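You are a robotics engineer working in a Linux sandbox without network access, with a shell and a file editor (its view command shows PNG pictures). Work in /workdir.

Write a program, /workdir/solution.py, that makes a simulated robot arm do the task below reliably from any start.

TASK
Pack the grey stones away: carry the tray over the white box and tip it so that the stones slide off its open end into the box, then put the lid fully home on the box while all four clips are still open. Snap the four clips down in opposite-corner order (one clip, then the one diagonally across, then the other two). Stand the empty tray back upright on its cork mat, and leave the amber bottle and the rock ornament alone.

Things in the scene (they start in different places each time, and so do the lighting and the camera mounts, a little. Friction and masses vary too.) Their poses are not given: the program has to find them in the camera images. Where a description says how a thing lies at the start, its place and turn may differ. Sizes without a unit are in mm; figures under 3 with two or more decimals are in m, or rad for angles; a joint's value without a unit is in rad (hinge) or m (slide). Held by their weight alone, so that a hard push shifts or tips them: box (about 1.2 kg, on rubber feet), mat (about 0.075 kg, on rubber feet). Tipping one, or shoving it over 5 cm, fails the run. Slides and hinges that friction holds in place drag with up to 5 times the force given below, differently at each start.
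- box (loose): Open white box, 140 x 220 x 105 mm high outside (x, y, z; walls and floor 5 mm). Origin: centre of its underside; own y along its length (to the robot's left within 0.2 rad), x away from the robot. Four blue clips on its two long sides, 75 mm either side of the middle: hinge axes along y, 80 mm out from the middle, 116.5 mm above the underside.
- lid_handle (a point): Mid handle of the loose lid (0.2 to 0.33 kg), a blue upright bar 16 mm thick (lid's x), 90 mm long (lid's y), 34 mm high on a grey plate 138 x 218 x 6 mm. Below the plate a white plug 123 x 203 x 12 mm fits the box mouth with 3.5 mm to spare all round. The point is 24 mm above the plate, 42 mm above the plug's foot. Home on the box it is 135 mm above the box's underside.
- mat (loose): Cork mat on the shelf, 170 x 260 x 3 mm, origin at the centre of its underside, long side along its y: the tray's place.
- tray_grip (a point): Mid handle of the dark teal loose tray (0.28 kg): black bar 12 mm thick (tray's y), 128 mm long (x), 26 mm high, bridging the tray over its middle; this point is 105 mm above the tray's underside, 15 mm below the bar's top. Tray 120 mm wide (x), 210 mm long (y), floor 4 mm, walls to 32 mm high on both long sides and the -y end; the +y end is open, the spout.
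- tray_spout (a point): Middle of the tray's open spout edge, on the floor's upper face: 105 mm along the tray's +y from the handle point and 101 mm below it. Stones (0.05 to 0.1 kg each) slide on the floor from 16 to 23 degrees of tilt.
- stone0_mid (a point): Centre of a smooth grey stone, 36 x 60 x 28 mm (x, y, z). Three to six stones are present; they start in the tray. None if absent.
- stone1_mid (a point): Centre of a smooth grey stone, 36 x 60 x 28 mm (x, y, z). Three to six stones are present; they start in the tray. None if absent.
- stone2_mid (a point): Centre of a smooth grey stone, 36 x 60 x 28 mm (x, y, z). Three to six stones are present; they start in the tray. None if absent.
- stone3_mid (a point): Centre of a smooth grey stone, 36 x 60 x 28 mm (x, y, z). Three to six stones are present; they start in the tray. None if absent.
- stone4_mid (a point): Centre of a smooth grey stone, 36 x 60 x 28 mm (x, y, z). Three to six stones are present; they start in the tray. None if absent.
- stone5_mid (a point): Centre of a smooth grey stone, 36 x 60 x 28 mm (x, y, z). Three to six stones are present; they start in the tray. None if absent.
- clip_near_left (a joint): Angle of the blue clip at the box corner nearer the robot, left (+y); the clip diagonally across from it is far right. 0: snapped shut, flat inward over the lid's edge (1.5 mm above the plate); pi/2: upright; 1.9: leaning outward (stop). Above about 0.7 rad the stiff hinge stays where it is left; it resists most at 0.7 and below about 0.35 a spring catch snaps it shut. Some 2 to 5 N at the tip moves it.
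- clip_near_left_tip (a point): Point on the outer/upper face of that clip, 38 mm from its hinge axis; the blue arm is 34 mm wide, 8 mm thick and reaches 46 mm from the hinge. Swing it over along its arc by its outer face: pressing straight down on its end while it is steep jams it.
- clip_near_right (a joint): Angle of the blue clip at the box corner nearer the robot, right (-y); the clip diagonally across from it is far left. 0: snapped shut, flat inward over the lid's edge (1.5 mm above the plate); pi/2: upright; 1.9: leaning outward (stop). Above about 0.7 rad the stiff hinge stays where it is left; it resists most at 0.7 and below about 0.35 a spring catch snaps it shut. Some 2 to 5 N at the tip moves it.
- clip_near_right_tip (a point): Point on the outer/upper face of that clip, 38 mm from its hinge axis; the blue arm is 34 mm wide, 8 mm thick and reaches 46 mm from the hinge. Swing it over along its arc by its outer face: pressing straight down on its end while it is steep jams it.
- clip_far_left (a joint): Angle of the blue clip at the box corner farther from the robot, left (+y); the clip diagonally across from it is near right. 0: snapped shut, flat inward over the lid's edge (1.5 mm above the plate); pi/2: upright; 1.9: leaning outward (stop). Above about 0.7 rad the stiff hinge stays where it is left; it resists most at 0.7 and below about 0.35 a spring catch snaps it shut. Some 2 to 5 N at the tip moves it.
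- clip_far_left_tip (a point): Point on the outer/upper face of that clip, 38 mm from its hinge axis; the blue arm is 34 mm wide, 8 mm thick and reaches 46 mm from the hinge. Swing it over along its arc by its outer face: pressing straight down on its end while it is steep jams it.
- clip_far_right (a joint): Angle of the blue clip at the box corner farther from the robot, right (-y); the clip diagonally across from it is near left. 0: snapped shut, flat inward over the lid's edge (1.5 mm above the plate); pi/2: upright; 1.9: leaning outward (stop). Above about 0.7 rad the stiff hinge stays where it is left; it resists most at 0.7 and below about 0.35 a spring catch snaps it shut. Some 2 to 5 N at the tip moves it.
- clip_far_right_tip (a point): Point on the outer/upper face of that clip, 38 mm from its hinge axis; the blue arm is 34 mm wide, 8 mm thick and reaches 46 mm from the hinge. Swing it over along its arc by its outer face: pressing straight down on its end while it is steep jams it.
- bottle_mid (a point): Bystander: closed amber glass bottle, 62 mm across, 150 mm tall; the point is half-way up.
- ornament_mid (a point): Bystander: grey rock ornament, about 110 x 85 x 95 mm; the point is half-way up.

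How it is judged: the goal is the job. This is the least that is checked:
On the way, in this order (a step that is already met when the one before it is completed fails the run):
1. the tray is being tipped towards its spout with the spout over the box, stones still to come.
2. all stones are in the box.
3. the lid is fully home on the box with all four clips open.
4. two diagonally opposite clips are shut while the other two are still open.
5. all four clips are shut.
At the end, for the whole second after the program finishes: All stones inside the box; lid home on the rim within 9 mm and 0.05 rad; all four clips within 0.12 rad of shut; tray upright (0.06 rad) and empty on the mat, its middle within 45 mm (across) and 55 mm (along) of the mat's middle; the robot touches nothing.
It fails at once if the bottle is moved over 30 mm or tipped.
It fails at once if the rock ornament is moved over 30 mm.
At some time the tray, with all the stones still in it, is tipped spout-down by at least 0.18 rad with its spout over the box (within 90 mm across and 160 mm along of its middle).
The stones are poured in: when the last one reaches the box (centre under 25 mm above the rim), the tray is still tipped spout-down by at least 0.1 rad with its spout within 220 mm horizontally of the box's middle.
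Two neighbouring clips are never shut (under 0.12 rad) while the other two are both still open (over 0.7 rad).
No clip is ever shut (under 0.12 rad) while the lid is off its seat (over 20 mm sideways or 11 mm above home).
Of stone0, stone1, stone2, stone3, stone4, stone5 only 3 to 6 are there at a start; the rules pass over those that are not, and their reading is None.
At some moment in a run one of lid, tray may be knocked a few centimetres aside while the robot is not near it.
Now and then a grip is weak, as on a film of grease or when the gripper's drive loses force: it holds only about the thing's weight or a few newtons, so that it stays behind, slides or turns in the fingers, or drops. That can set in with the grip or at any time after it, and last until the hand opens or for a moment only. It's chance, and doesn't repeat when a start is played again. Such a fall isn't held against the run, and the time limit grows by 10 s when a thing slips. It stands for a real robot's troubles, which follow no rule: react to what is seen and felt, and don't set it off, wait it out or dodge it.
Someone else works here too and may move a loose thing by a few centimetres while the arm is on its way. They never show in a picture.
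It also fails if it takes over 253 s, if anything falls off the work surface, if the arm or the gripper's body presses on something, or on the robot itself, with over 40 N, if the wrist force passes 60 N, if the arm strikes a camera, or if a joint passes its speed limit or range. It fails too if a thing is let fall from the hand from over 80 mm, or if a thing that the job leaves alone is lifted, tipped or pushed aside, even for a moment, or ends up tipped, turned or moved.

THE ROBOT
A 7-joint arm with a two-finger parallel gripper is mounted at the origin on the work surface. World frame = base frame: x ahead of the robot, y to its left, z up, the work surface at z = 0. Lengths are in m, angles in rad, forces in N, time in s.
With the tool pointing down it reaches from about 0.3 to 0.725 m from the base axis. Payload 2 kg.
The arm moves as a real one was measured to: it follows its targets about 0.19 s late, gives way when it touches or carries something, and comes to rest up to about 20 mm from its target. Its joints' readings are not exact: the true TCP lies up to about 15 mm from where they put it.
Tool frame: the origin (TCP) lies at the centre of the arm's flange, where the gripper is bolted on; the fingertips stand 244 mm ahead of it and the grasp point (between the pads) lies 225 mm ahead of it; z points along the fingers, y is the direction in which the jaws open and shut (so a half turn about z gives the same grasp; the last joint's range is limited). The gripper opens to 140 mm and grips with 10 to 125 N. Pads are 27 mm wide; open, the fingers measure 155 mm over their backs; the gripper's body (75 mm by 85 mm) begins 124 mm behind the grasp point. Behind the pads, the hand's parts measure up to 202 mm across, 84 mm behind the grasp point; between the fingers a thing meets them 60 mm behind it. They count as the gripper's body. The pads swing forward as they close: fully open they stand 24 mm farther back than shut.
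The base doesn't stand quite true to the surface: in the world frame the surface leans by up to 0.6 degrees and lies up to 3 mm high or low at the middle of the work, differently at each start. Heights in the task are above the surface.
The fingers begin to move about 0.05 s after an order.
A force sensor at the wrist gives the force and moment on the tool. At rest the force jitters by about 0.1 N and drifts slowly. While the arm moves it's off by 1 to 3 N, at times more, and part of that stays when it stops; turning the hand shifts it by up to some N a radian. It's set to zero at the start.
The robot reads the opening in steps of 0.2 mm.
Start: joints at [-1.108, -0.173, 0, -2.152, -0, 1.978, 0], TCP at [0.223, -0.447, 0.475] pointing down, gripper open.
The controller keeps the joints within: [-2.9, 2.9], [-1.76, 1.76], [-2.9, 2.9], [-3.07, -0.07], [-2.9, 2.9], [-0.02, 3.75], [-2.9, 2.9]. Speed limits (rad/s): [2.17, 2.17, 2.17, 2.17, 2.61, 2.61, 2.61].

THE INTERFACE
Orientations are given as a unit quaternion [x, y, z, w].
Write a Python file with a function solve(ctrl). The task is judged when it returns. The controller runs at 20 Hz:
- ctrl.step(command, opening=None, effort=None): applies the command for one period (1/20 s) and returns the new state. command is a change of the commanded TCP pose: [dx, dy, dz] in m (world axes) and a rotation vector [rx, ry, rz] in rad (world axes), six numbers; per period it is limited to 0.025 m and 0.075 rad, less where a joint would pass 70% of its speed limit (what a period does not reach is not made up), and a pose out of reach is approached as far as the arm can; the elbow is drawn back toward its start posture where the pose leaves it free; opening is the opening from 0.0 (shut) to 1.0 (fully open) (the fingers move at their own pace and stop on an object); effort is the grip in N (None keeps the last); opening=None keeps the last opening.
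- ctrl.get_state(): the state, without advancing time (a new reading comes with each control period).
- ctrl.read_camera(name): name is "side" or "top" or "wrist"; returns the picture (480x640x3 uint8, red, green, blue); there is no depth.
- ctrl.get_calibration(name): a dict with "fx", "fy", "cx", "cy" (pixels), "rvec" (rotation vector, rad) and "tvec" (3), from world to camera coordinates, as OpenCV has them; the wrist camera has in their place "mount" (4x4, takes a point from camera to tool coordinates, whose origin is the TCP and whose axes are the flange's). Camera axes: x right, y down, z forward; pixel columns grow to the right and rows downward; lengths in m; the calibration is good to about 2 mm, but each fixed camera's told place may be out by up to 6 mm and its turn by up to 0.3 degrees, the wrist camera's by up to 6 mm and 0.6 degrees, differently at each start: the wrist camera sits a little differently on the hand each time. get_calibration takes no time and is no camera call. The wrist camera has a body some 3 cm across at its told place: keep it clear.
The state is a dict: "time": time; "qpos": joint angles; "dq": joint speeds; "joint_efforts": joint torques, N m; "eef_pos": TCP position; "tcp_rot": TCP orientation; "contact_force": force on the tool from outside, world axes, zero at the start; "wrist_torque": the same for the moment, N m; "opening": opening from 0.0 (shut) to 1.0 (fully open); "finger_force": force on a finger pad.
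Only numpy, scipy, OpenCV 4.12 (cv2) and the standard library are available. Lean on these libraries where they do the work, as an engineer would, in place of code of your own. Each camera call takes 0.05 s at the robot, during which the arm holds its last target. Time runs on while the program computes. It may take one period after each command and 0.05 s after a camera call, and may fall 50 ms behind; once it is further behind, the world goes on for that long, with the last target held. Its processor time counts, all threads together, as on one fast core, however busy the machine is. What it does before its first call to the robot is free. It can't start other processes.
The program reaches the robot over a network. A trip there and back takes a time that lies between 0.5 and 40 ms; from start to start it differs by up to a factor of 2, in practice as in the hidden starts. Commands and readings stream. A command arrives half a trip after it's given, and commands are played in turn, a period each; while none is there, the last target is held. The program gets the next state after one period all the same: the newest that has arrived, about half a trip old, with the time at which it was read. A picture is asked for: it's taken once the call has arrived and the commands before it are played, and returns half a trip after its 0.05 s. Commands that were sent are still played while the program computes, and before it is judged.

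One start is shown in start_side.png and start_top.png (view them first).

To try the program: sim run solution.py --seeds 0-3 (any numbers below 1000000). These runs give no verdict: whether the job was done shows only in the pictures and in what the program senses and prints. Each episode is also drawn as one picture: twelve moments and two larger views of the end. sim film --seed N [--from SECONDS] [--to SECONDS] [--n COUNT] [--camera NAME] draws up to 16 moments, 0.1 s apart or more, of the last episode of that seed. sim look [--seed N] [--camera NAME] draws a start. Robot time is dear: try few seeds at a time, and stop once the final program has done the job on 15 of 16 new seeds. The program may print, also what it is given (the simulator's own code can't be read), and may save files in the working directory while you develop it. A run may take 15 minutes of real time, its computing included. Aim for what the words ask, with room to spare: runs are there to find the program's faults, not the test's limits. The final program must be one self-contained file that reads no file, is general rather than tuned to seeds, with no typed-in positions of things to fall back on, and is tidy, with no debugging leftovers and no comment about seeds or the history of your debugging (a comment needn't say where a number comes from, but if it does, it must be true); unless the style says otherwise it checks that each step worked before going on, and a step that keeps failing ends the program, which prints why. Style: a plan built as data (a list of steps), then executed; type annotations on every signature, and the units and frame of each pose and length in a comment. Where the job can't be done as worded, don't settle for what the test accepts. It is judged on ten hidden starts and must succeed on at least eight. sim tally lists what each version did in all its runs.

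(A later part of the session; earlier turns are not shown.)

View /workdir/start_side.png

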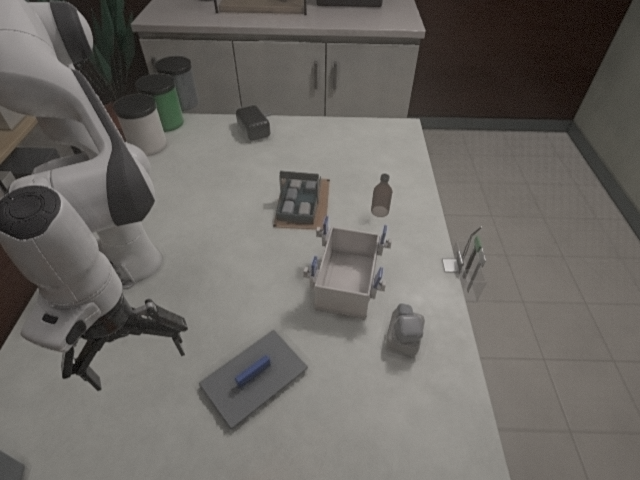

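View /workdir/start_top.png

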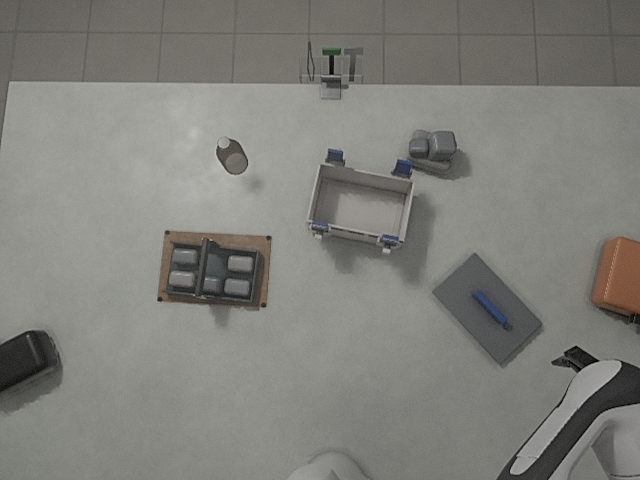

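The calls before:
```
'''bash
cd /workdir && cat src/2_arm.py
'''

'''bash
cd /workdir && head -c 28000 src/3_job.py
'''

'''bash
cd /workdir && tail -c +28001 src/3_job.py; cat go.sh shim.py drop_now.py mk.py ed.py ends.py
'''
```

```text


# ----------------------------------------------------------------------------------------- arm

PERIOD = 0.05  # s
LAG_PERIODS = 4  # by which the arm follows its targets
DOWN = turn(x=np.pi)  # hand orientation: fingers down, jaws along the world's y
TRIM_GAIN = 0.1  # share of the hand's error that is added to the command each period
TRIM_LIMIT = np.array([0.04, 0.04, 0.04, 0.12, 0.12, 0.12])  # m, rad; world axes
TRIM_DEAD_BAND = np.array([0.0003, 0.0003, 0.0003, 0.001, 0.001, 0.001])  # m, rad; world axes
BUMP_FORCE = 22.0  # N of change during one move that nothing in the job explains
# The arm's links as modified Denavit-Hartenberg rows: length (m), offset (m), twist (rad).
LINKS = [turn(x=twist) @ shift(length, 0, offset) for length, offset, twist in (
    (0, 0.333, 0), (0, 0, -np.pi / 2), (0, 0.316, np.pi / 2), (0.0825, 0, np.pi / 2),
    (-0.0825, 0.384, -np.pi / 2), (0, 0, np.pi / 2), (0.088, 0.107, np.pi / 2))]
# The arm acts as if springs drew it to its target. These values fit recorded moves.
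JOINT_SPRINGS = np.diag([40.0, 30.0, 50.0, 25.0, 35.0, 25.0, 10.0])  # N m/rad
FLANGE_SPRINGS = np.diag([400.0, 400.0, 400.0, 15.0, 15.0, 15.0])  # N/m, N m/rad; world axes
JOINT_FRICTION = np.array([0.4, 1.1, 0.4, 0.85, 0.65, 0.65, 0.45])  # N m


def jacobian(joints: Array, depth: float) -> Array:
    """Motion (m, rad; world axes), per rad of each joint, of the point depth (m) along tool z."""
    frames = [np.eye(4)]
    for link, angle in zip(LINKS, joints):
        frames.append(frames[-1] @ link @ turn(z=angle))
    axes, origins = np.array(frames)[1:, :3, 2], np.array(frames)[1:, :3, 3]
    return np.c_[np.cross(axes, origins[-1] + depth * axes[-1] - origins), axes].T


def hand_down(place: Sequence[float], yaw: float) -> Array:
    """Hand pose with the grasp point at place (m, world frame), fingers down, x at yaw (rad)."""
    return shift(*place) @ turn(z=yaw) @ DOWN


def blend(start: Array, end: Array, share: float) -> Array:
    """Hand pose between two others. It never turns through the half turn away from DOWN, which
    keeps the last joint within its range."""
    first, last = difference(start, DOWN), difference(end, DOWN)
    return nudged(DOWN, first + share * (last - first))


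class Arm:
    """Moves the hand along paths, and trims away the error that friction and load leave."""

    def __init__(self, ctrl: Any) -> None:
        self.ctrl = ctrl
        self.state = ctrl.get_state()
        self.sent = self.tool()  # flange pose last commanded, world frame
        self.goal = self.hand()  # where the hand should be, world frame
        self.goals = deque([self.goal] * 3, maxlen=3)  # the latest ones, oldest first
        self.expected = self.goal  # where the hand should be by now, given the arm's lag
        self.sliding = np.zeros(len(LINKS))  # which way each joint is meant to turn, -1 to 1
        self.trim = np.zeros(6)  # added to the goal: m, rad; world axes
        self.watch: Callable[[], None] | None = None  # called every period; may raise

    def tool(self) -> Array:
        """Flange pose by the joint readings, world frame."""
        rotation = Rotation.from_quat(self.state["tcp_rot"]).as_rotvec()
        return shift(*self.state["eef_pos"]) @ turn(*rotation)

    def hand(self) -> Array:
        """Hand pose by the joint readings, world frame."""
        return self.tool() @ shift(z=GRASP_DEPTH)

    def gap(self) -> float:
        """Distance (m) between the pads."""
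        return self.state["opening"] * FULL_GAP

    def force(self) -> Array:
        """Force (N, world axes) on the tool."""
        return np.array(self.state["contact_force"])

    def tick(self, goal: Array, trim_gain: float | Array = TRIM_GAIN, **grip: float) -> None:
        """Command a hand pose (world frame) for one period."""
        self.expected = blend(self.expected, self.goals[0], 0.35)
        error = difference(self.expected, self.hand())
        error -= np.clip(error, -TRIM_DEAD_BAND, TRIM_DEAD_BAND)
        # In fast motion the error is mostly lag, which is not to be trimmed away.
        haste = np.linalg.norm(difference(goal, self.expected) / ([0.015] * 3 + [0.1] * 3))
        correction = trim_gain * error / (1 + haste ** 2)
        self.trim = np.clip(self.trim + correction, -TRIM_LIMIT, TRIM_LIMIT)
        # The command leads by as much as the springs need to overcome the friction.
        at_flange, at_hand = (jacobian(self.state["qpos"], depth) for depth in (0.0, GRASP_DEPTH))
        joint_step = np.linalg.pinv(at_hand, 0.01) @ (difference(goal, self.goal) + correction / 4)
        self.sliding = np.clip(self.sliding + joint_step / 0.004, -1.0, 1.0)
        stiffness = JOINT_SPRINGS + at_flange.T @ FLANGE_SPRINGS @ at_flange
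        lead = at_hand @ np.linalg.solve(stiffness, JOINT_FRICTION * self.sliding)
        command = nudged(goal, self.trim + lead) @ shift(z=-GRASP_DEPTH)
        change = difference(command, self.sent)
        change /= max(1.0, np.linalg.norm(change[:3]) / 0.024, np.linalg.norm(change[3:]) / 0.07)
        self.state = self.ctrl.step(change, **grip)
        self.sent = nudged(self.sent, change)
        self.goal = goal
        self.goals.append(goal)
        if self.watch:
            self.watch()

    def follow(self, path: Callable[[float], Array], duration: float,
               bump: float = BUMP_FORCE) -> None:
        """Run smoothly, in duration (s), through the hand poses path(0) to path(1). Stops if the
        force grows by bump (N)."""
        count = int(np.ceil(duration / PERIOD))
        before = self.force()
        for index in range(1, count + 1):
            time = index / count
            self.tick(path(time ** 3 * (10 - 15 * time + 6 * time ** 2)))
            if np.linalg.norm(self.force() - before) > bump:
                self.relax()
                raise Blocked("the hand ran into something")

    def move(self, goal: Array, bump: float = BUMP_FORCE) -> None:
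        """Go straight to a hand pose (world frame); bump as in follow()."""
        change = difference(goal, DOWN) - difference(self.goal, DOWN)
        distance, angle = np.linalg.norm(change[:3]), np.linalg.norm(change[3:])
        duration = max(3.5 * np.sqrt(distance), 1.3 * np.sqrt(angle),
                       np.hypot(distance / 0.22, angle / 0.7))
        self.follow(partial(blend, self.goal, goal), duration + 0.15, bump)

    def settle(self, within: float = 0.003, patience: float = 2.0) -> None:
        """Wait up to patience (s) for the hand to rest no more than within (m) from its goal."""
        for index in range(round(patience / PERIOD)):
            before = self.hand()
            self.tick(self.goal)
            error = difference(self.goal, self.hand())
            near = np.linalg.norm(error[:3]) < within and np.linalg.norm(error[3:]) < 8 * within
            still = np.linalg.norm(difference(self.hand(), before)[:3]) < 0.0003
            if near and still and index >= LAG_PERIODS:
                return

    def pause(self, duration: float) -> None:
        """Hold the command as it is for duration (s)."""
        for _ in range(round(duration / PERIOD)):
            self.tick(self.goal, 0.0)

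    def load(self) -> float:
        """Mean downward force (N) on the tool over a few periods at rest."""
        readings = []
        for _ in range(5):
            self.tick(self.goal)
            readings.append(-self.force()[2])
        return float(np.mean(readings))

    def relax(self) -> None:
        """Make the place where the hand is its goal."""
        self.goal = self.expected = self.hand()
        self.goals.extend([self.goal] * len(self.goals))

    def probe(self, travel: Sequence[float], push: float, speed: float) -> bool:
        """Go by travel (m, world axes) at speed (m/s); stop, and say so, once something pushes
        back with push (N)."""
        before, distance = self.force(), np.linalg.norm(travel)
        direction = np.array(travel) / distance
        sideways_only = TRIM_GAIN * np.r_[1 - direction ** 2, 1, 1, 1]
        count = int(np.ceil(distance / speed / PERIOD))
        for index in range(count + LAG_PERIODS):
            advance = direction * distance / count * (index < count)
            self.tick(shift(*advance) @ self.goal, sideways_only)
            if (before - self.force()) @ direction > push:
                return True
        return False

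    def set_gap(self, gap: float, effort: float) -> None:
        """Drive the pads to gap (m) with effort (N), and wait until they stand still."""
        for index in range(30):
            before = self.gap()
            self.tick(self.goal, 0.0, opening=gap / FULL_GAP, effort=effort)
            if index > 3 and abs(self.gap() - before) < 0.0003:
                return
```

```text


# ------------------------------------------------------------------------ looking and handling

CRUISE_HEIGHT = 0.235  # m, world z of the empty hand's grasp point: clear of everything
LOOKOUT_HEIGHT = 0.340  # m, the same: clear even of a tray that has fallen on the box
CARRY_HEIGHT = 0.185  # m above the surface for a carried thing's underside: clear of the clips
WORKING_GAP = 0.070  # m between the pads on the way to a handle or a clip
GRIP_EFFORT = 80.0  # N
ASKEW = 0.06  # rad of tilt beyond which a thing is not taken to stand flat
TOO_STEEP = 0.9  # rad of tilt beyond which the hand would run into the box or the surface


class Handle(NamedTuple):
    """Where a thing is held."""
    grasp: Array  # hand pose in the thing's frame
    thickness: float  # m
    clearance: float  # m back along the fingers at which their tips are well clear of it
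    play: Sequence[float]  # how freely the held thing moves along (m) and about (rad) its axes


HANDLES = {
    "tray": Handle(hand_down((0, 0, 0.098), 0.0), 0.012, 0.060,
                   (0.01, 0.001, 0.01, 0.002, 0.03, 0.01)),
    "lid": Handle(hand_down((0, 0, 0.042), np.pi / 2), 0.016, 0.050,
                  (0.003, 0.01, 0.01, 0.02, 0.005, 0.01)),
}


def facing(pose: Array, yaw: float) -> Array:
    """The pose or its half turn about its own z, whichever heads nearer to yaw (rad)."""
    return pose if np.cos(yaw_of(pose) - yaw) >= 0 else pose @ turn(z=np.pi)


def at_height(pose: Array, height: float) -> Array:
    """The pose moved up or down to world z = height (m)."""
    return shift(z=height - pose[2, 3]) @ pose


def apart(first: Array, second: Array) -> float:
    """Horizontal distance (m) between two poses in the world frame."""
    return float(np.linalg.norm(first[:2, 3] - second[:2, 3]))


class Cell:
    """The robot, and what it knows about the things around it."""

    def __init__(self, ctrl: Any) -> None:
        self.ctrl = ctrl
        self.arm = Arm(ctrl)
        self.mount = np.array(ctrl.get_calibration("wrist")["mount"])  # camera pose, tool frame
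        self.things: dict[str, Thing] = {}
        self.heading = -np.pi / 2  # rad, world frame: the hand's rough yaw over the box
        self.held: str | None = None
        self.in_hand = np.eye(4)  # pose of the held thing in the hand frame
        self.rest = np.eye(4)  # hand pose at which it can be put down, world frame
        self.weight = 0.0  # N, of the held thing
        self.full_tray: tuple[float, float] | None = None  # weight (N) and stone area (m^2)
        self.pouring_begun = False
        self.dropped: set[str] = set()  # names of the things that have to be searched for

    def top_view(self) -> View:
        """A new picture from the top camera."""
        calibration = self.ctrl.get_calibration("top")
        pose = np.linalg.inv(shift(*calibration["tvec"]) @ turn(*calibration["rvec"]))
        return View(self.ctrl.read_camera("top"), calibration, pose)

    def wrist_view(self) -> View:
        """A new picture from the wrist camera."""
        picture = self.ctrl.read_camera("wrist")
        self.arm.state = self.ctrl.get_state()
        view = View(picture, self.ctrl.get_calibration("wrist"), self.arm.tool() @ self.mount)
        view.mask_gripper(self.arm.tool(), self.arm.gap())
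        return view

    def screens(self, *names: str) -> list[Block]:
        """The blocks of the named things as they hide others, with a margin (m) to each side."""
        return [part._replace(half=part.half + (0.005, 0.005, 0.0))
                for name in names for part in self.things[name].blocks()]

    def on_surface(self, pose: Array) -> bool:
        """Whether a thing at pose (world frame) stands flat on the surface or on the mat."""
        return tilt_of(pose) < ASKEW and pose[2, 3] < self.things["box"].pose[2, 3] + 0.025

    def locate(self, name: str, view: View, hidden_by: Sequence[str] = (),
               doubt: Sequence[float] | None = None, angle_doubt: float = 0.2) -> Thing:
        """Find a thing anew in a wrist view, within some centimetres of where it was last seen.
        The doubts are as in refine(). Without one, a thing that seemed to stand on the surface
        is taken to stand level with the box."""
        last, screens = self.things[name], self.screens(*hidden_by)
        if doubt is None and self.on_surface(last.pose):
            level = self.things["box"].pose[2, 3]
            last, doubt = last._replace(pose=at_height(upright(last.pose), level)), STANDING
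        doubt = doubt or ANY_TILT
        rough = search(last, view, screens, 0.085, 0.42, pitch=0.007)
        rough = search(rough, view, screens, 0.015, 0.05, doubt[2])
        self.things[name] = refine_widely([last, rough], view, screens, doubt, angle_doubt)
        return self.things[name]

    def look_at_held(self) -> View:
        """Measure how the held thing lies in the hand; gives the wrist view it used."""
        view = self.wrist_view()
        handle, hand = HANDLES[self.held], self.arm.hand()
        last = self.things[self.held]._replace(pose=hand @ self.in_hand)
        grasp = facing(handle.grasp, yaw_of(np.linalg.inv(self.in_hand)))
        ideal = last._replace(pose=hand @ np.linalg.inv(grasp))
        thing = refine_widely([ideal, last], view, [], handle.play)
        slide = difference(thing.pose @ grasp, hand)
        if np.linalg.norm(slide[:3]) > 0.018 or np.linalg.norm(slide[3:]) > 0.12:
            raise StepFailed(f"the {self.held} has slipped in the fingers")
        self.things[self.held] = thing
        self.in_hand = np.linalg.inv(hand) @ thing.pose
        return view

    def handle_between_pads(self) -> bool:
        """Whether the pads stand about as far apart as the held thing's handle is thick."""
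        thickness = HANDLES[self.held].thickness
        return abs(self.arm.gap() - thickness) < thickness / 2

    def feel_grip(self, least: float = GRIP_EFFORT / 2) -> None:
        """Fail unless the fingers still squeeze the handle with the least force (N)."""
        if not self.handle_between_pads() or self.arm.state["finger_force"] < least:
            raise StepFailed(f"the grip on the {self.held} has given way")

    def hand_for(self, pose: Array) -> Array:
        """Hand pose that puts the held thing at pose (both world frame)."""
        return pose @ np.linalg.inv(self.in_hand)


def report(cell: Cell, message: str) -> None:
    """Print a message with the robot's time."""
    print(f"{cell.arm.state['time']:5.1f} s  {message}")


def rise(arm: Arm, height: float) -> None:
    """Go straight up until the grasp point is at least at world z = height (m)."""
    if arm.goal[2, 3] < height - 0.005:
        arm.move(at_height(arm.goal, height), bump=np.inf)


def travel(cell: Cell, goal: Array) -> None:
    """Take the empty hand to a pose (world frame), rising clear and opening first."""
    arm = cell.arm
    rise(arm, max(CRUISE_HEIGHT, goal[2, 3]) - 0.02)
    arm.tick(arm.goal, opening=1.0)
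    arm.move(goal)
    arm.settle(0.006)


def grasp_pose(thing: Thing, yaw: float) -> Array:
    """Hand pose (world frame) on a thing's handle, heading as near to yaw (rad) as it can."""
    return facing(thing.pose @ HANDLES[thing.name].grasp, yaw)


def approach_pose(thing: Thing) -> Array:
    """Hand pose (world frame) well back from a handle, turned so that the last joint has room."""
    grasp = grasp_pose(thing, np.arctan2(thing.pose[1, 3], thing.pose[0, 3]) / 2)
    back = grasp @ shift(z=-0.12)
    return at_height(back, max(CRUISE_HEIGHT, back[2, 3]))


def seek(cell: Cell, name: str) -> None:
    """Look from high up for a thing that has fallen."""
    thing = cell.things[name]
    lookout = approach_pose(thing._replace(pose=upright(thing.pose))) @ shift(x=0.03)
    travel(cell, at_height(lookout, LOOKOUT_HEIGHT))
    cell.things[name] = find_fallen(thing, cell.wrist_view(), cell.things["box"])


def hover_over(cell: Cell, name: str) -> View:
    """Bring the empty hand above the tray or the lid and find it; gives the wrist view."""
    if name in cell.dropped:
        seek(cell, name)
    if tilt_of(cell.things[name].pose) > TOO_STEEP:
        raise BeyondRepair(f"the {name} has fallen so that its handle cannot be reached")
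    travel(cell, approach_pose(cell.things[name]))
    view = cell.wrist_view()
    cell.dropped.add(name)  # so that the next try searches more widely if it is not found
    cell.locate(name, view, ["box"])
    cell.dropped.remove(name)
    return view


def reach_around(cell: Cell, name: str) -> None:
    """Put the fingers on both sides of a thing's handle, following it if it is moved meanwhile."""
    arm, clearance = cell.arm, HANDLES[name].clearance

    def grasp_as_seen() -> Array:
        return grasp_pose(cell.locate(name, cell.wrist_view(), ["box"]), yaw_of(arm.goal))

    arm.tick(arm.goal, opening=WORKING_GAP / FULL_GAP, effort=GRIP_EFFORT)
    grasp = grasp_pose(cell.things[name], yaw_of(arm.goal))
    for _ in range(3):
        arm.move(grasp @ shift(z=-clearance), 10.0)
        arm.settle(0.005)
        arm.move(grasp_as_seen() @ shift(z=-clearance), 10.0)
        arm.settle()
        if not arm.probe(clearance * arm.goal[:3, 2], 8.0, 0.06):
            arm.settle()
            grasp = grasp_as_seen()
            miss = np.linalg.inv(grasp) @ arm.hand()
            if np.all(np.abs(miss[:3, 3]) < (0.009, 0.006, 0.008)) and abs(yaw_of(miss)) < 0.06:
                return
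        arm.move(arm.goal @ shift(z=-clearance), np.inf)
    raise StepFailed(f"the fingers do not get around the handle of the {name}")


def pick_up(cell: Cell, name: str) -> View:
    """Grip a thing by its handle, lift it a little, weigh it, and see that it has come along;
    gives the wrist view."""
    arm = cell.arm
    hover_over(cell, name)
    reach_around(cell, name)
    tare = arm.load()
    arm.set_gap(0.0, GRIP_EFFORT)
    pose = cell.things[name].pose
    if cell.on_surface(pose):
        cell.rest = arm.hand()
    cell.held, cell.in_hand = name, np.linalg.inv(arm.hand()) @ pose
    arm.watch = cell.feel_grip
    arm.move(shift(z=0.03) @ arm.goal)
    arm.settle(0.01)
    cell.weight = arm.load() - tare
    return cell.look_at_held()


def hoist(cell: Cell) -> None:
    """Raise the held thing clear of everything, and level it on the way."""
    level = cell.hand_for(upright(cell.arm.goal @ cell.in_hand))
    height = cell.things["box"].pose[2, 3] + CARRY_HEIGHT + np.linalg.inv(cell.in_hand)[2, 3]
    level[:3, 3] = *cell.arm.goal[:2, 3], height
    cell.arm.move(level, np.inf)


def carry(cell: Cell, pose: Array) -> View:
    """Take the held thing high above a pose on the surface (world frame); gives a wrist view."""
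    hoist(cell)
    cell.arm.move(cell.hand_for(shift(z=CARRY_HEIGHT) @ pose))
    cell.arm.settle(0.006)
    return cell.look_at_held()


def let_go(cell: Cell) -> None:
    """Open the hand and draw it up."""
    arm = cell.arm
    if cell.held:
        cell.things[cell.held] = cell.things[cell.held]._replace(pose=arm.hand() @ cell.in_hand)
    arm.watch, cell.held = None, None
    arm.relax()
    arm.pause(0.1)
    arm.set_gap(WORKING_GAP, GRIP_EFFORT)
    rise(arm, CRUISE_HEIGHT)


def set_down(cell: Cell, hand: Array) -> None:
    """Lower the held thing until it stands, near the hand pose (world frame), and let go."""
    arm, cell.rest = cell.arm, hand
    arm.move(at_height(hand, arm.goal[2, 3]))
    arm.move(at_height(hand, min(arm.goal[2, 3], hand[2, 3] + 0.025)))
    if not arm.probe((0, 0, -0.07), 9.0, 0.035):
        raise StepFailed(f"the {cell.held} does not meet the surface")
    let_go(cell)


def recover(cell: Cell) -> None:
    """After a failure, put back what is still held and get the open hand clear."""
    arm = cell.arm
    arm.watch = None
    arm.relax()
    arm.pause(0.4)
    if cell.held and cell.handle_between_pads():
        with contextlib.suppress(StepFailed):
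            arm.watch = partial(cell.feel_grip, least=0.0)
            if apart(cell.rest, arm.goal) > 0.02:
                hoist(cell)
            set_down(cell, cell.rest)
            return
    if cell.held:
        cell.dropped.add(cell.held)
    let_go(cell)


def inspect_box(cell: Cell, lid_on: bool) -> View:
    """Measure the box and its clips from above, the jaws across it; gives the wrist view."""
    box = cell.things["box"]
    above = upright(box.pose) @ hand_down((0, 0, CRUISE_HEIGHT), np.pi / 2)
    travel(cell, facing(above, cell.heading) @ shift(x=0.06))
    view = cell.wrist_view()
    if lid_on:
        lid = cell.locate("lid", view, doubt=ANY_TILT)
        screens = cell.screens("lid")
        if apart(lid.pose, box.pose) > 0.008:  # the box may have been moved with the lid on it
            box = search(box, view, screens, 0.06, 0.3)
        cell.things["box"] = read_clips(box, view, screens)
        box = cell.locate("box", view, ["lid"], SAME_LEVEL)
    else:
        cell.things["box"] = box._replace(pose=upright(box.pose))
        box, screens = cell.locate("box", view, doubt=ANY_LEVEL), []
    reread = refine(read_clips(box, view, screens), view, screens, SAME_LEVEL)
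    cell.things["box"] = best_fit([box, reread], "box")
    return view


def stone_area(view: View, tray: Thing) -> float:
    """Area (m^2) of the tray's floor that a wrist view shows covered by grey stones."""
    pitch = 0.002  # m
    x, y = np.meshgrid(grid(0.050, pitch), grid(0.094, pitch))  # m, tray frame
    pixels = view.project(transform(tray.pose, np.dstack([x, y, np.full_like(x, 0.010)])))
    red, green, _ = cv2.split(cv2.blur(sample(view.image, pixels), (3, 3)))
    grey = (red > 0.92 * green) & (green > 45) & (sample(view.free, pixels) > 0)
    rays = view.rays(pixels.reshape(-1, 2))
    for part in tray.blocks()[1:]:
        grey &= np.isinf(hit_distance(part, view.pose[:3, 3], rays)).reshape(grey.shape)
    patches = cv2.morphologyEx(grey.astype(np.uint8), cv2.MORPH_OPEN, np.ones((7, 7), np.uint8),
                               borderValue=0)
    return float(patches.sum()) * pitch ** 2


# --------------------------------------------------------------------------------------- steps

CLIP_OPEN = 1.2  # rad, as read from a picture
CLIP_SHUT = 0.3  # rad, as read from a picture; below this the spring catch has taken the clip
STONE_SEEN = 0.0005  # m^2 of grey in the tray, a quarter of a stone's upper face

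# Stages of the pour: the spout's y and z (m, box frame) and the tray's tilt (rad).
POUR_ABOVE = (-0.030, CARRY_HEIGHT + SPOUT[2], 0.0)
POUR_READY = (-0.030, 0.128, 0.21)  # between the clips; the stones still hold
POUR_DIPPED = (-0.030, 0.110, 0.23)  # at the rim
POUR_STEEP = (-0.050, 0.098, 0.56)  # in the mouth, so that the stones have little way to fall


def find_things(cell: Cell) -> None:
    """Find lid, box, tray and mat in the top view."""
    top = cell.top_view()
    lid = find_lid(top)
    for thing in (lid, find_box(top, lid), *find_tray_and_mat(top)):
        cell.things[thing.name] = thing


def calibrate_wrist_camera(cell: Cell) -> None:
    """On the way to the box, correct the camera's mount by where the open pads appear."""
    arm, calibration = cell.arm, cell.ctrl.get_calibration("wrist")
    start = arm.goal
    end = upright(cell.things["box"].pose) @ hand_down((0, 0, CRUISE_HEIGHT), cell.heading)
    arm.set_gap(FULL_GAP, GRIP_EFFORT)
    pictures = []
    for share in (0.3, 0.6, 0.85):
        arm.move(blend(start, end, share))
        pictures.append(cell.ctrl.read_camera("wrist"))
    # Only the fingers stay dark in all of the pictures. This view's "world" is the tool frame.
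    view = View(np.max(pictures, axis=0), calibration, np.array(calibration["mount"]))
    pads = Thing("pads", open_pads_model, shift())
    pads = refine_widely([pads, search(pads, view, [], 0.009, 0.0, 0.006, pitch=0.003)], view, [],
                         (0.005, 0.005, 0.005, 0.002, 0.002, 0.006))
    cell.mount = np.linalg.inv(pads.pose) @ view.pose


def check_clips_open(cell: Cell) -> None:
    """Measure the open box and see that no clip is in the way."""
    inspect_box(cell, lid_on=False)
    if cell.things["box"].angles.min() < CLIP_OPEN:
        raise StepFailed("a clip is not open")


def pouring_pose(box: Thing, along: float, height: float, tilt: float) -> Array:
    """Tray pose (world frame), tipped by tilt (rad), with the spout over the box's centre line at
    y = along and z = height (m, box frame)."""
    spout = upright(box.pose, RIM_HEIGHT) @ shift(0, along, height) @ turn(x=-tilt)
    return spout @ np.linalg.inv(shift(*SPOUT))


def tip_tray(cell: Cell, start: Sequence[float], end: Sequence[float], duration: float,
             bump: float = BUMP_FORCE) -> None:
    """Take the tray from one stage of the pour to another in duration (s); bump as in follow()."""
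    def path(share: float) -> Array:
        between = np.add(start, share * np.subtract(end, start))
        return cell.hand_for(pouring_pose(cell.things["box"], *between))

    if not np.allclose(path(0.0), cell.arm.goal):
        cell.arm.move(path(0.0), bump)
    cell.arm.follow(path, duration, bump)


def check_none_spilled(cell: Cell, view: View) -> None:
    """Until the pour begins, the tray must weigh and look as it did when it was first lifted."""
    area = stone_area(view, cell.things["tray"])
    cell.full_tray = cell.full_tray or (cell.weight, area)
    full_weight, full_area = cell.full_tray
    print("DBG load", round(cell.weight, 2), round(area * 1e6))
    if not cell.pouring_begun and cell.weight < full_weight - 0.35 and area < full_area - STONE_SEEN:
        raise BeyondRepair("stones were spilled before they could be poured")


def pour_stones(cell: Cell) -> None:
    """Bring the spout down to the box, then tip the tray briskly: stones that only creep over
    the edge land on end and can stack up above the rim."""
    check_none_spilled(cell, pick_up(cell, "tray"))
    for _ in range(3):
        view = carry(cell, pouring_pose(cell.things["box"], POUR_ABOVE[0], SPOUT[2], 0.0))
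        box = cell.locate("box", view, ["tray"], angle_doubt=0.01)
        with contextlib.suppress(Blocked):
            tip_tray(cell, POUR_ABOVE, POUR_READY, 1.6, 6.0)
            cell.pouring_begun = True
            cell.arm.settle()
            again = cell.locate("box", cell.look_at_held(), ["tray"], angle_doubt=0.01)
            if apart(again.pose, box.pose) < 0.01:
                tip_tray(cell, POUR_READY, POUR_DIPPED, 0.7, 6.0)
                break
    else:
        raise StepFailed("the spout does not get to the mouth of the box")
    tip_tray(cell, POUR_DIPPED, POUR_STEEP, 1.0)
    cell.arm.settle(0.0, patience=1.0)
    cell.arm.move(shift(z=0.035) @ cell.arm.goal)  # frees a stone that rests on the heap
    cell.arm.settle(0.006)
    stones_left = stone_area(cell.look_at_held(), cell.things["tray"]) > STONE_SEEN
    hoist(cell)
    if stones_left:
        raise StepFailed("stones are still in the tray")


def tray_is_on_mat(cell: Cell) -> bool:
    """Look whether the tray stands upright in the middle of the mat."""
    view = hover_over(cell, "tray")
    tray = cell.things["tray"].pose
    if apart(tray, cell.things["mat"].pose) > 0.1 or not cell.on_surface(tray):
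        return False
    mat = cell.locate("mat", view, ["tray", "box"]).pose
    return apart(tray, mat) < 0.022 and abs(yaw_of(np.linalg.inv(mat) @ tray)) < 0.2


def stand_tray_on_mat(cell: Cell) -> None:
    """Put the tray in the middle of the mat, until it is seen to stand there."""
    for _ in range(4):
        if cell.held is None:
            if tray_is_on_mat(cell):
                return
            pick_up(cell, "tray")
        view = carry(cell, upright(cell.things["mat"].pose) @ shift(x=0.05))
        mat = cell.locate("mat", view, ["tray", "box"])
        set_down(cell, cell.hand_for(upright(mat.pose) @ shift(z=MAT_THICKNESS)))
    raise StepFailed("the tray does not stay in the middle of the mat")


def across_box(cell: Cell, tips: Sequence[float], gap: float) -> Array:
    """Hand pose (world frame) with the jaws across the box and gap (m) apart, and the point
    between the fingertips at tips (m, box frame)."""
    hand = hand_down(tips, np.pi / 2) @ shift(z=GRASP_DEPTH - tip_depth(gap))
    return facing(upright(cell.things["box"].pose, RIM_HEIGHT) @ hand, cell.heading)


def comb(cell: Cell, start: float) -> bool:
    """Dip the fingers into the box at y = start (m, box frame), and draw them to the other end
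    wide apart and back close together. Says whether they got through."""
    arm = cell.arm
    wide, narrow = 0.074, 0.020  # m between the pads: no stone escapes both
    depth = RIM_HEIGHT - PLUG_HEIGHT - 0.003  # m, box z of the fingertips
    arm.tick(arm.goal, opening=wide / FULL_GAP, effort=GRIP_EFFORT)
    arm.move(across_box(cell, (0, start, 0.180), wide))
    through = not arm.probe((0, 0, depth - 0.180), 4.0, 0.05)
    for gap, end in ((wide, -start), (narrow, start)):
        if through:
            goal = across_box(cell, (0, end, depth), gap)
            arm.tick(at_height(arm.goal, goal[2, 3]))
            arm.set_gap(gap, 10.0)
            through = not arm.probe(goal[:3, 3] - arm.goal[:3, 3], 4.0, 0.08)
    arm.relax()
    arm.set_gap(arm.gap() + 0.008, 10.0)  # frees a stone that the pads may have closed on
    rise(arm, CRUISE_HEIGHT)
    return through


def level_stones(cell: Cell) -> None:
    """Comb through the filled box at the depth of the lid's plug, which topples any stone that
    stands too high."""
    for start in (-0.075, 0.075):
        inspect_box(cell, lid_on=False)
        if comb(cell, start):
            return


def check_filled_box(cell: Cell) -> None:
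    """Measure the box again, with the hand turned as it will be when it brings the lid."""
    cell.heading = np.copysign(np.pi / 2, yaw_of(approach_pose(cell.things["lid"])))
    check_clips_open(cell)


def lid_offset(cell: Cell, lid: Array) -> Array:
    """A lid pose (world frame) as seen from its seat on the box."""
    return np.linalg.inv(cell.things["box"].pose @ shift(z=RIM_HEIGHT - PLUG_HEIGHT)) @ lid


def over_seat(cell: Cell, above: float) -> Array:
    """Pose (world frame) for the held lid that much (m) above its seat."""
    pose = cell.things["box"].pose @ shift(z=RIM_HEIGHT - PLUG_HEIGHT + above)
    return facing(pose, yaw_of(hand_down((0, 0, 0), cell.heading) @ cell.in_hand))


def aim_lid(cell: Cell, above: float) -> None:
    """Centre the lid, held that much (m) above its seat, by the clips that show beside it."""
    cell.arm.settle()
    box = refine(cell.things["box"], cell.look_at_held(), cell.screens("lid"), UNMOVED, 0.005)
    print("DBG aim", np.round(difference(box.pose, cell.things["box"].pose)[:2] * 1e3, 1), round(box.support, 2))
    if box.support < MIN_SUPPORT:
        raise Blocked("the box is no longer under the lid")
    cell.things["box"] = box
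    cell.arm.move(cell.hand_for(over_seat(cell, above)))
    cell.arm.settle(0.0012)


def seat_lid(cell: Cell) -> None:
    """Lower the held lid between the clips and feel its plug into the mouth of the box."""
    arm = cell.arm
    arm.move(cell.hand_for(over_seat(cell, 0.088)))
    arm.move(cell.hand_for(over_seat(cell, 0.066)), 6.0)
    aim_lid(cell, 0.066)
    cell.rest = cell.hand_for(over_seat(cell, 0.0))
    if arm.probe((0, 0, -0.026), 4.0, 0.04):
        raise Blocked("the lid does not pass between the clips")
    aim_lid(cell, 0.040)
    arm.probe((0, 0, -0.070), 6.0, 0.03)
    pressed = arm.goal
    for index in range(80):  # a widening circle, in case the plug stands on the rim
        radius, phase = 0.0002 * index, 0.25 * index  # m, rad
        arm.tick(shift(radius * np.cos(phase), radius * np.sin(phase)) @ pressed, 0.0)
        if lid_offset(cell, arm.hand() @ cell.in_hand)[2, 3] < 0.003:
            print("DBG seated", index, np.round(lid_offset(cell, arm.hand() @ cell.in_hand)[:3, 3] * 1e3, 1))
            return
    raise Blocked("the plug does not enter the box")


def put_lid_on(cell: Cell) -> None:
    """Fetch the lid and seat it. If that fails, measure the box from beside it and try again; if
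    it still fails, put the lid back and level the stones."""
    if cell.things["box"].angles.min() < CLIP_OPEN:
        raise BeyondRepair("the lid cannot be moved, as a clip is no longer open")
    pick_up(cell, "lid")
    taken_from = cell.rest
    hoist(cell)
    for attempt in range(3):
        if attempt:
            beside = shift(x=-0.13) @ upright(over_seat(cell, PLUG_HEIGHT - RIM_HEIGHT))
            beside = shift(*(0.03 * cell.hand_for(beside)[:3, 0])) @ beside
            cell.locate("box", carry(cell, beside), ["lid"], SAME_LEVEL, 0.02)
        try:
            seat_lid(cell)
        except Blocked as failure:
            report(cell, str(failure))
            cell.arm.relax()
            cell.rest = taken_from
        else:
            let_go(cell)
            return
    hoist(cell)
    set_down(cell, taken_from)
    level_stones(cell)
    raise StepFailed("the lid does not go home")


def check_lid_home(cell: Cell) -> None:
    """Measure the closed box and its clips, and see that the lid lies flat on its seat."""
    view = inspect_box(cell, lid_on=True)
    box = cell.things["box"]
    lid = refine(cell.things["lid"], view, box.blocks()[:len(CLIP_NAMES)], ANY_TILT)
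    offset = lid_offset(cell, lid.pose)
    print("DBG lid offset", np.round(offset[:3, 3] * 1e3, 1), np.round(offset[:2, 2], 3), np.round(cell.things["box"].angles, 2))
    if np.abs(offset[:2, 3]).max() > 0.007 or offset[2, 3] > 0.004 or tilt_of(offset) > 0.045:
        raise StepFailed("the lid is not home")


def at_clip(cell: Cell, name: str, angle: float, radius: float, stand_off: float = 0.0) -> Array:
    """Hand pose (world frame) astride a clip at angle (rad), with the outer fingertip radius (m)
    from the hinge and stand_off (m, along the box's x) outside the clip's outer face."""
    x, y, z = transform(clip_frame(name, angle), np.array([radius, 0.0, 0.004]))
    x -= CLIP_SIDES[name][0] * (WORKING_GAP / 2 - stand_off)
    return across_box(cell, (x, y, z), WORKING_GAP)


def swing_clip(cell: Cell, name: str) -> None:
    """Straddle a clip and swing it over along its arc with the tip of the outer finger."""
    arm, box, lid = cell.arm, cell.things["box"], cell.things["lid"]
    angle = box.angles[CLIP_NAMES.index(name)]

    def arc(share: float) -> Array:
        # The finger slides a little towards the hinge, so that its friction holds the box down.
        return at_clip(cell, name, angle + share * (0.15 - angle), 0.038 - 0.005 * share)

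    start = at_clip(cell, name, angle, 0.038, 0.016)
    arm.tick(arm.goal, opening=WORKING_GAP / FULL_GAP, effort=GRIP_EFFORT)
    arm.move(at_height(start, box.pose[2, 3] + 0.195))
    arm.settle()
    if arm.probe(start[:3, 3] - arm.goal[:3, 3], 5.0, 0.05):
        raise Blocked(f"the finger landed on the {name} clip")
    if apart(cell.locate("lid", cell.wrist_view(), doubt=SAME_LEVEL).pose, lid.pose) > 0.009:
        raise Blocked("the box has been moved")
    arm.move(arc(0.0))
    arm.follow(arc, 2.8)


def shut_clip(name: str, cell: Cell) -> None:
    """Swing a clip over, and see that it is shut and the lid still home."""
    try:
        swing_clip(cell, name)
    except Blocked as failure:
        report(cell, str(failure))
    cell.arm.relax()
    check_lid_home(cell)
    if cell.things["box"].angles[CLIP_NAMES.index(name)] > CLIP_SHUT:
        raise StepFailed(f"the {name} clip is not shut")


# ---------------------------------------------------------------------------------------- plan

class Step(NamedTuple):
    """A part of the job. Its action checks its own result and raises StepFailed if it is wrong."""
    name: str
    action: Callable[[Cell], None]
    retry_from: str | None = None  # the earlier step to go back to after a failure
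    tries: int = 4


PLAN = [
    Step("find the things", find_things),
    Step("calibrate the wrist camer
```

```text
a", calibrate_wrist_camera),
    Step("measure the open box", check_clips_open),
    Step("pour the stones", pour_stones),
    Step("stand the tray on its mat", stand_tray_on_mat),
    Step("measure the filled box", check_filled_box),
    Step("put the lid on", put_lid_on),
    Step("see that the lid is home", check_lid_home, retry_from="put the lid on"),
    Step("shut the near left clip", partial(shut_clip, "near left")),
    Step("shut the far right clip", partial(shut_clip, "far right")),
    Step("shut the near right clip", partial(shut_clip, "near right")),
    Step("shut the far left clip", partial(shut_clip, "far left")),
    Step("see that the tray is still on its mat", stand_tray_on_mat),
]


def solve(ctrl: Any) -> None:
    """Work through the plan, repeating what fails until a step has used up its tries."""
    cell = Cell(ctrl)
    names = [step.name for step in PLAN]
    failures = dict.fromkeys(names, 0)
    index = 0
    while index < len(PLAN):
        step = PLAN[index]
        try:
            step.action(cell)
        except StepFailed as failure:
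            report(cell, f"failed to {step.name}: {failure}")
            failures[step.name] += 1
            recover(cell)
            if isinstance(failure, BeyondRepair) or failures[step.name] >= step.tries:
                report(cell, f"GIVING UP, could not {step.name}: {failure}")
                return
            index = names.index(step.retry_from or step.name)
        else:
            report(cell, f"done: {step.name}")
            index += 1
    report(cell, "all steps are done")
#!/bin/bash
cat src/*.py shim.py $2 > dev.py
sim run dev.py --seeds $1 > last.txt 2>&1
python3 - <<'P'
import re,os
t=open('last.txt').read();print(t)
for b in re.split(r'(?m)^(?=seed \d+: )',t):
    m=re.match(r'seed (\d+): ',b);k=re.search(r'KEY (\d+)',b)
    if m and k and os.path.exists(f'data/run_{k[1]}.pkl'): os.rename(f'data/run_{k[1]}.pkl',f'data/r{m[1]}.pkl')
P


import pickle as _pk, traceback as _tb, inspect as _ins
_solve=solve; _refine=refine; _REC=dict(log=[],shots=[],fits=[],out=[]); _C=[None]
_ci=Cell.__init__
def _i(self,c): _ci(self,c); _C[0]=self
Cell.__init__=_i
_vi=View.__init__
def _v(self,p,c,pose): _vi(self,p,c,pose); self.id=len(_REC['shots']); _REC['shots'].append(dict(img=p,cal=c,pose=pose,state=_C[0].arm.state))
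View.__init__=_v
def refine(t,v,s,*a,**k):
    r=_refine(t,v,s,*a,**k); v0=v[0] if isinstance(v,list) else v; _REC['fits'].append((v0.id,r.name,r.pose,r.angles,r.support,[tuple(b) for b in s])); return r
class _W:
    def __init__(s,c): s.c=c
    def __getattr__(s,n): return getattr(s.c,n)
    def step(s,*a,**k):
        r=s.c.step(*a,**k); A=_C[0].arm; _REC['log'].append((r,A.goal,A.trim)); return r
def solve(ctrl):
    try: _solve(_W(ctrl))
    except Exception: print(_tb.format_exc()[-900:])
    finally:
        k='%d'%(abs(ctrl.get_calibration('top')['tvec'][0])*1e7); print('KEY',k)
        _pk.dump(_REC,open(f'data/run_{k}.pkl','wb'))
_rw=refine_widely
def refine_widely(g,v,s,*a,**k):
    r=_rw(g,v,s,*a,**k); _REC['fits'].append((v.id,r.name,r.pose,r.angles,r.support,[tuple(b) for b in s])); return r
_MODES={'65859': ('high', 'x'), '261190': ('steep', 'above'), '452516': ('transit', 'high')}
_D={'n':0,'done':set()}
_step=_W.step
def _cond(k,c):
    if not c.held or c.arm.watch is None: return None
    p=np.linalg.inv(c.things['box'].pose)@c.arm.hand()@c.in_hand; d=np.hypot(*p[:2,3]); t=tilt_of(p)
    M=_MODES[k]
    if c.held=='tray':
        if M[0]=='transit' and p[2,3]>.17 and d<.26: return 't'
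        if M[0]=='above' and p[2,3]>.17 and d<.14: return 't'
        if M[0]=='ready' and t>.2 and d<.15: return 't'
        if M[0]=='steep' and t>.54 and d<.17: return 't'
        if M[0]=='high' and p[2,3]>.18: return 't'
    else:
        if M[1]=='edge' and p[2,3]>.16 and d<.13: return 'l'
        if M[1]=='near' and p[2,3]>.16 and d<.04: return 'l'
        if M[1]=='high' and p[2,3]>.18: return 'l'
        if M[1]=='above' and p[2,3]<.165 and d<.01: return 'l'
def _s(s,*a,**k):
    key='%d'%(abs(s.c.get_calibration('top')['tvec'][0])*1e7)
    w=_cond(key,_C[0])
    if w and w not in _D['done']: _D['done'].add(w); _D['n']=7; print('INJECT',w,_C[0].arm.state['time'])
    if _D['n']>0:
        _D['n']-=1; k=dict(k,opening=(0.125 if _D['n'] else 0.))
    return _step(s,*a,**k)
_W.step=_s
PLAN[:]=PLAN[:8]
import pickle,sys
M={}
for a in sys.argv[1:]:
    n,t,l=a.split(':');M['%d'%(abs(pickle.load(open(f'data/s{n}.pkl','rb'))['cal']['top']['tvec'][0])*1e7)]=(t,l)
open('drop_now.py','w').write(f'_MODES={M}\n'+open('drop.py').read())
def rep(s,a,b):
    assert a in s,a
    return s.replace(a,b)
def cut(s,a,b,new):
    i=s.index(a);j=s.index(b,i) if b else len(s);return s[:i]+new+s[j:]
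from dv import *
ims=[]
for n in sys.argv[1:]:
    R=load(n);F={f[:2]:f for f in R['fits']}
    B=[i for (i,m),f in F.items() if m=='box' and i>2 and R['shots'][i]['state']['opening']>.9]
    O=[i for i in B if (i,'lid') not in F]
    row=[R['shots'][i]['img'][30:330,170:490,::-1] for i in (3,O[-1] if O else 2,B[-1] if B else 2)]
    im=np.hstack(row).copy();cv2.putText(im,n,(8,24),0,.7,(0,255,255),2);ims.append(im)
montage(ims,2)
```

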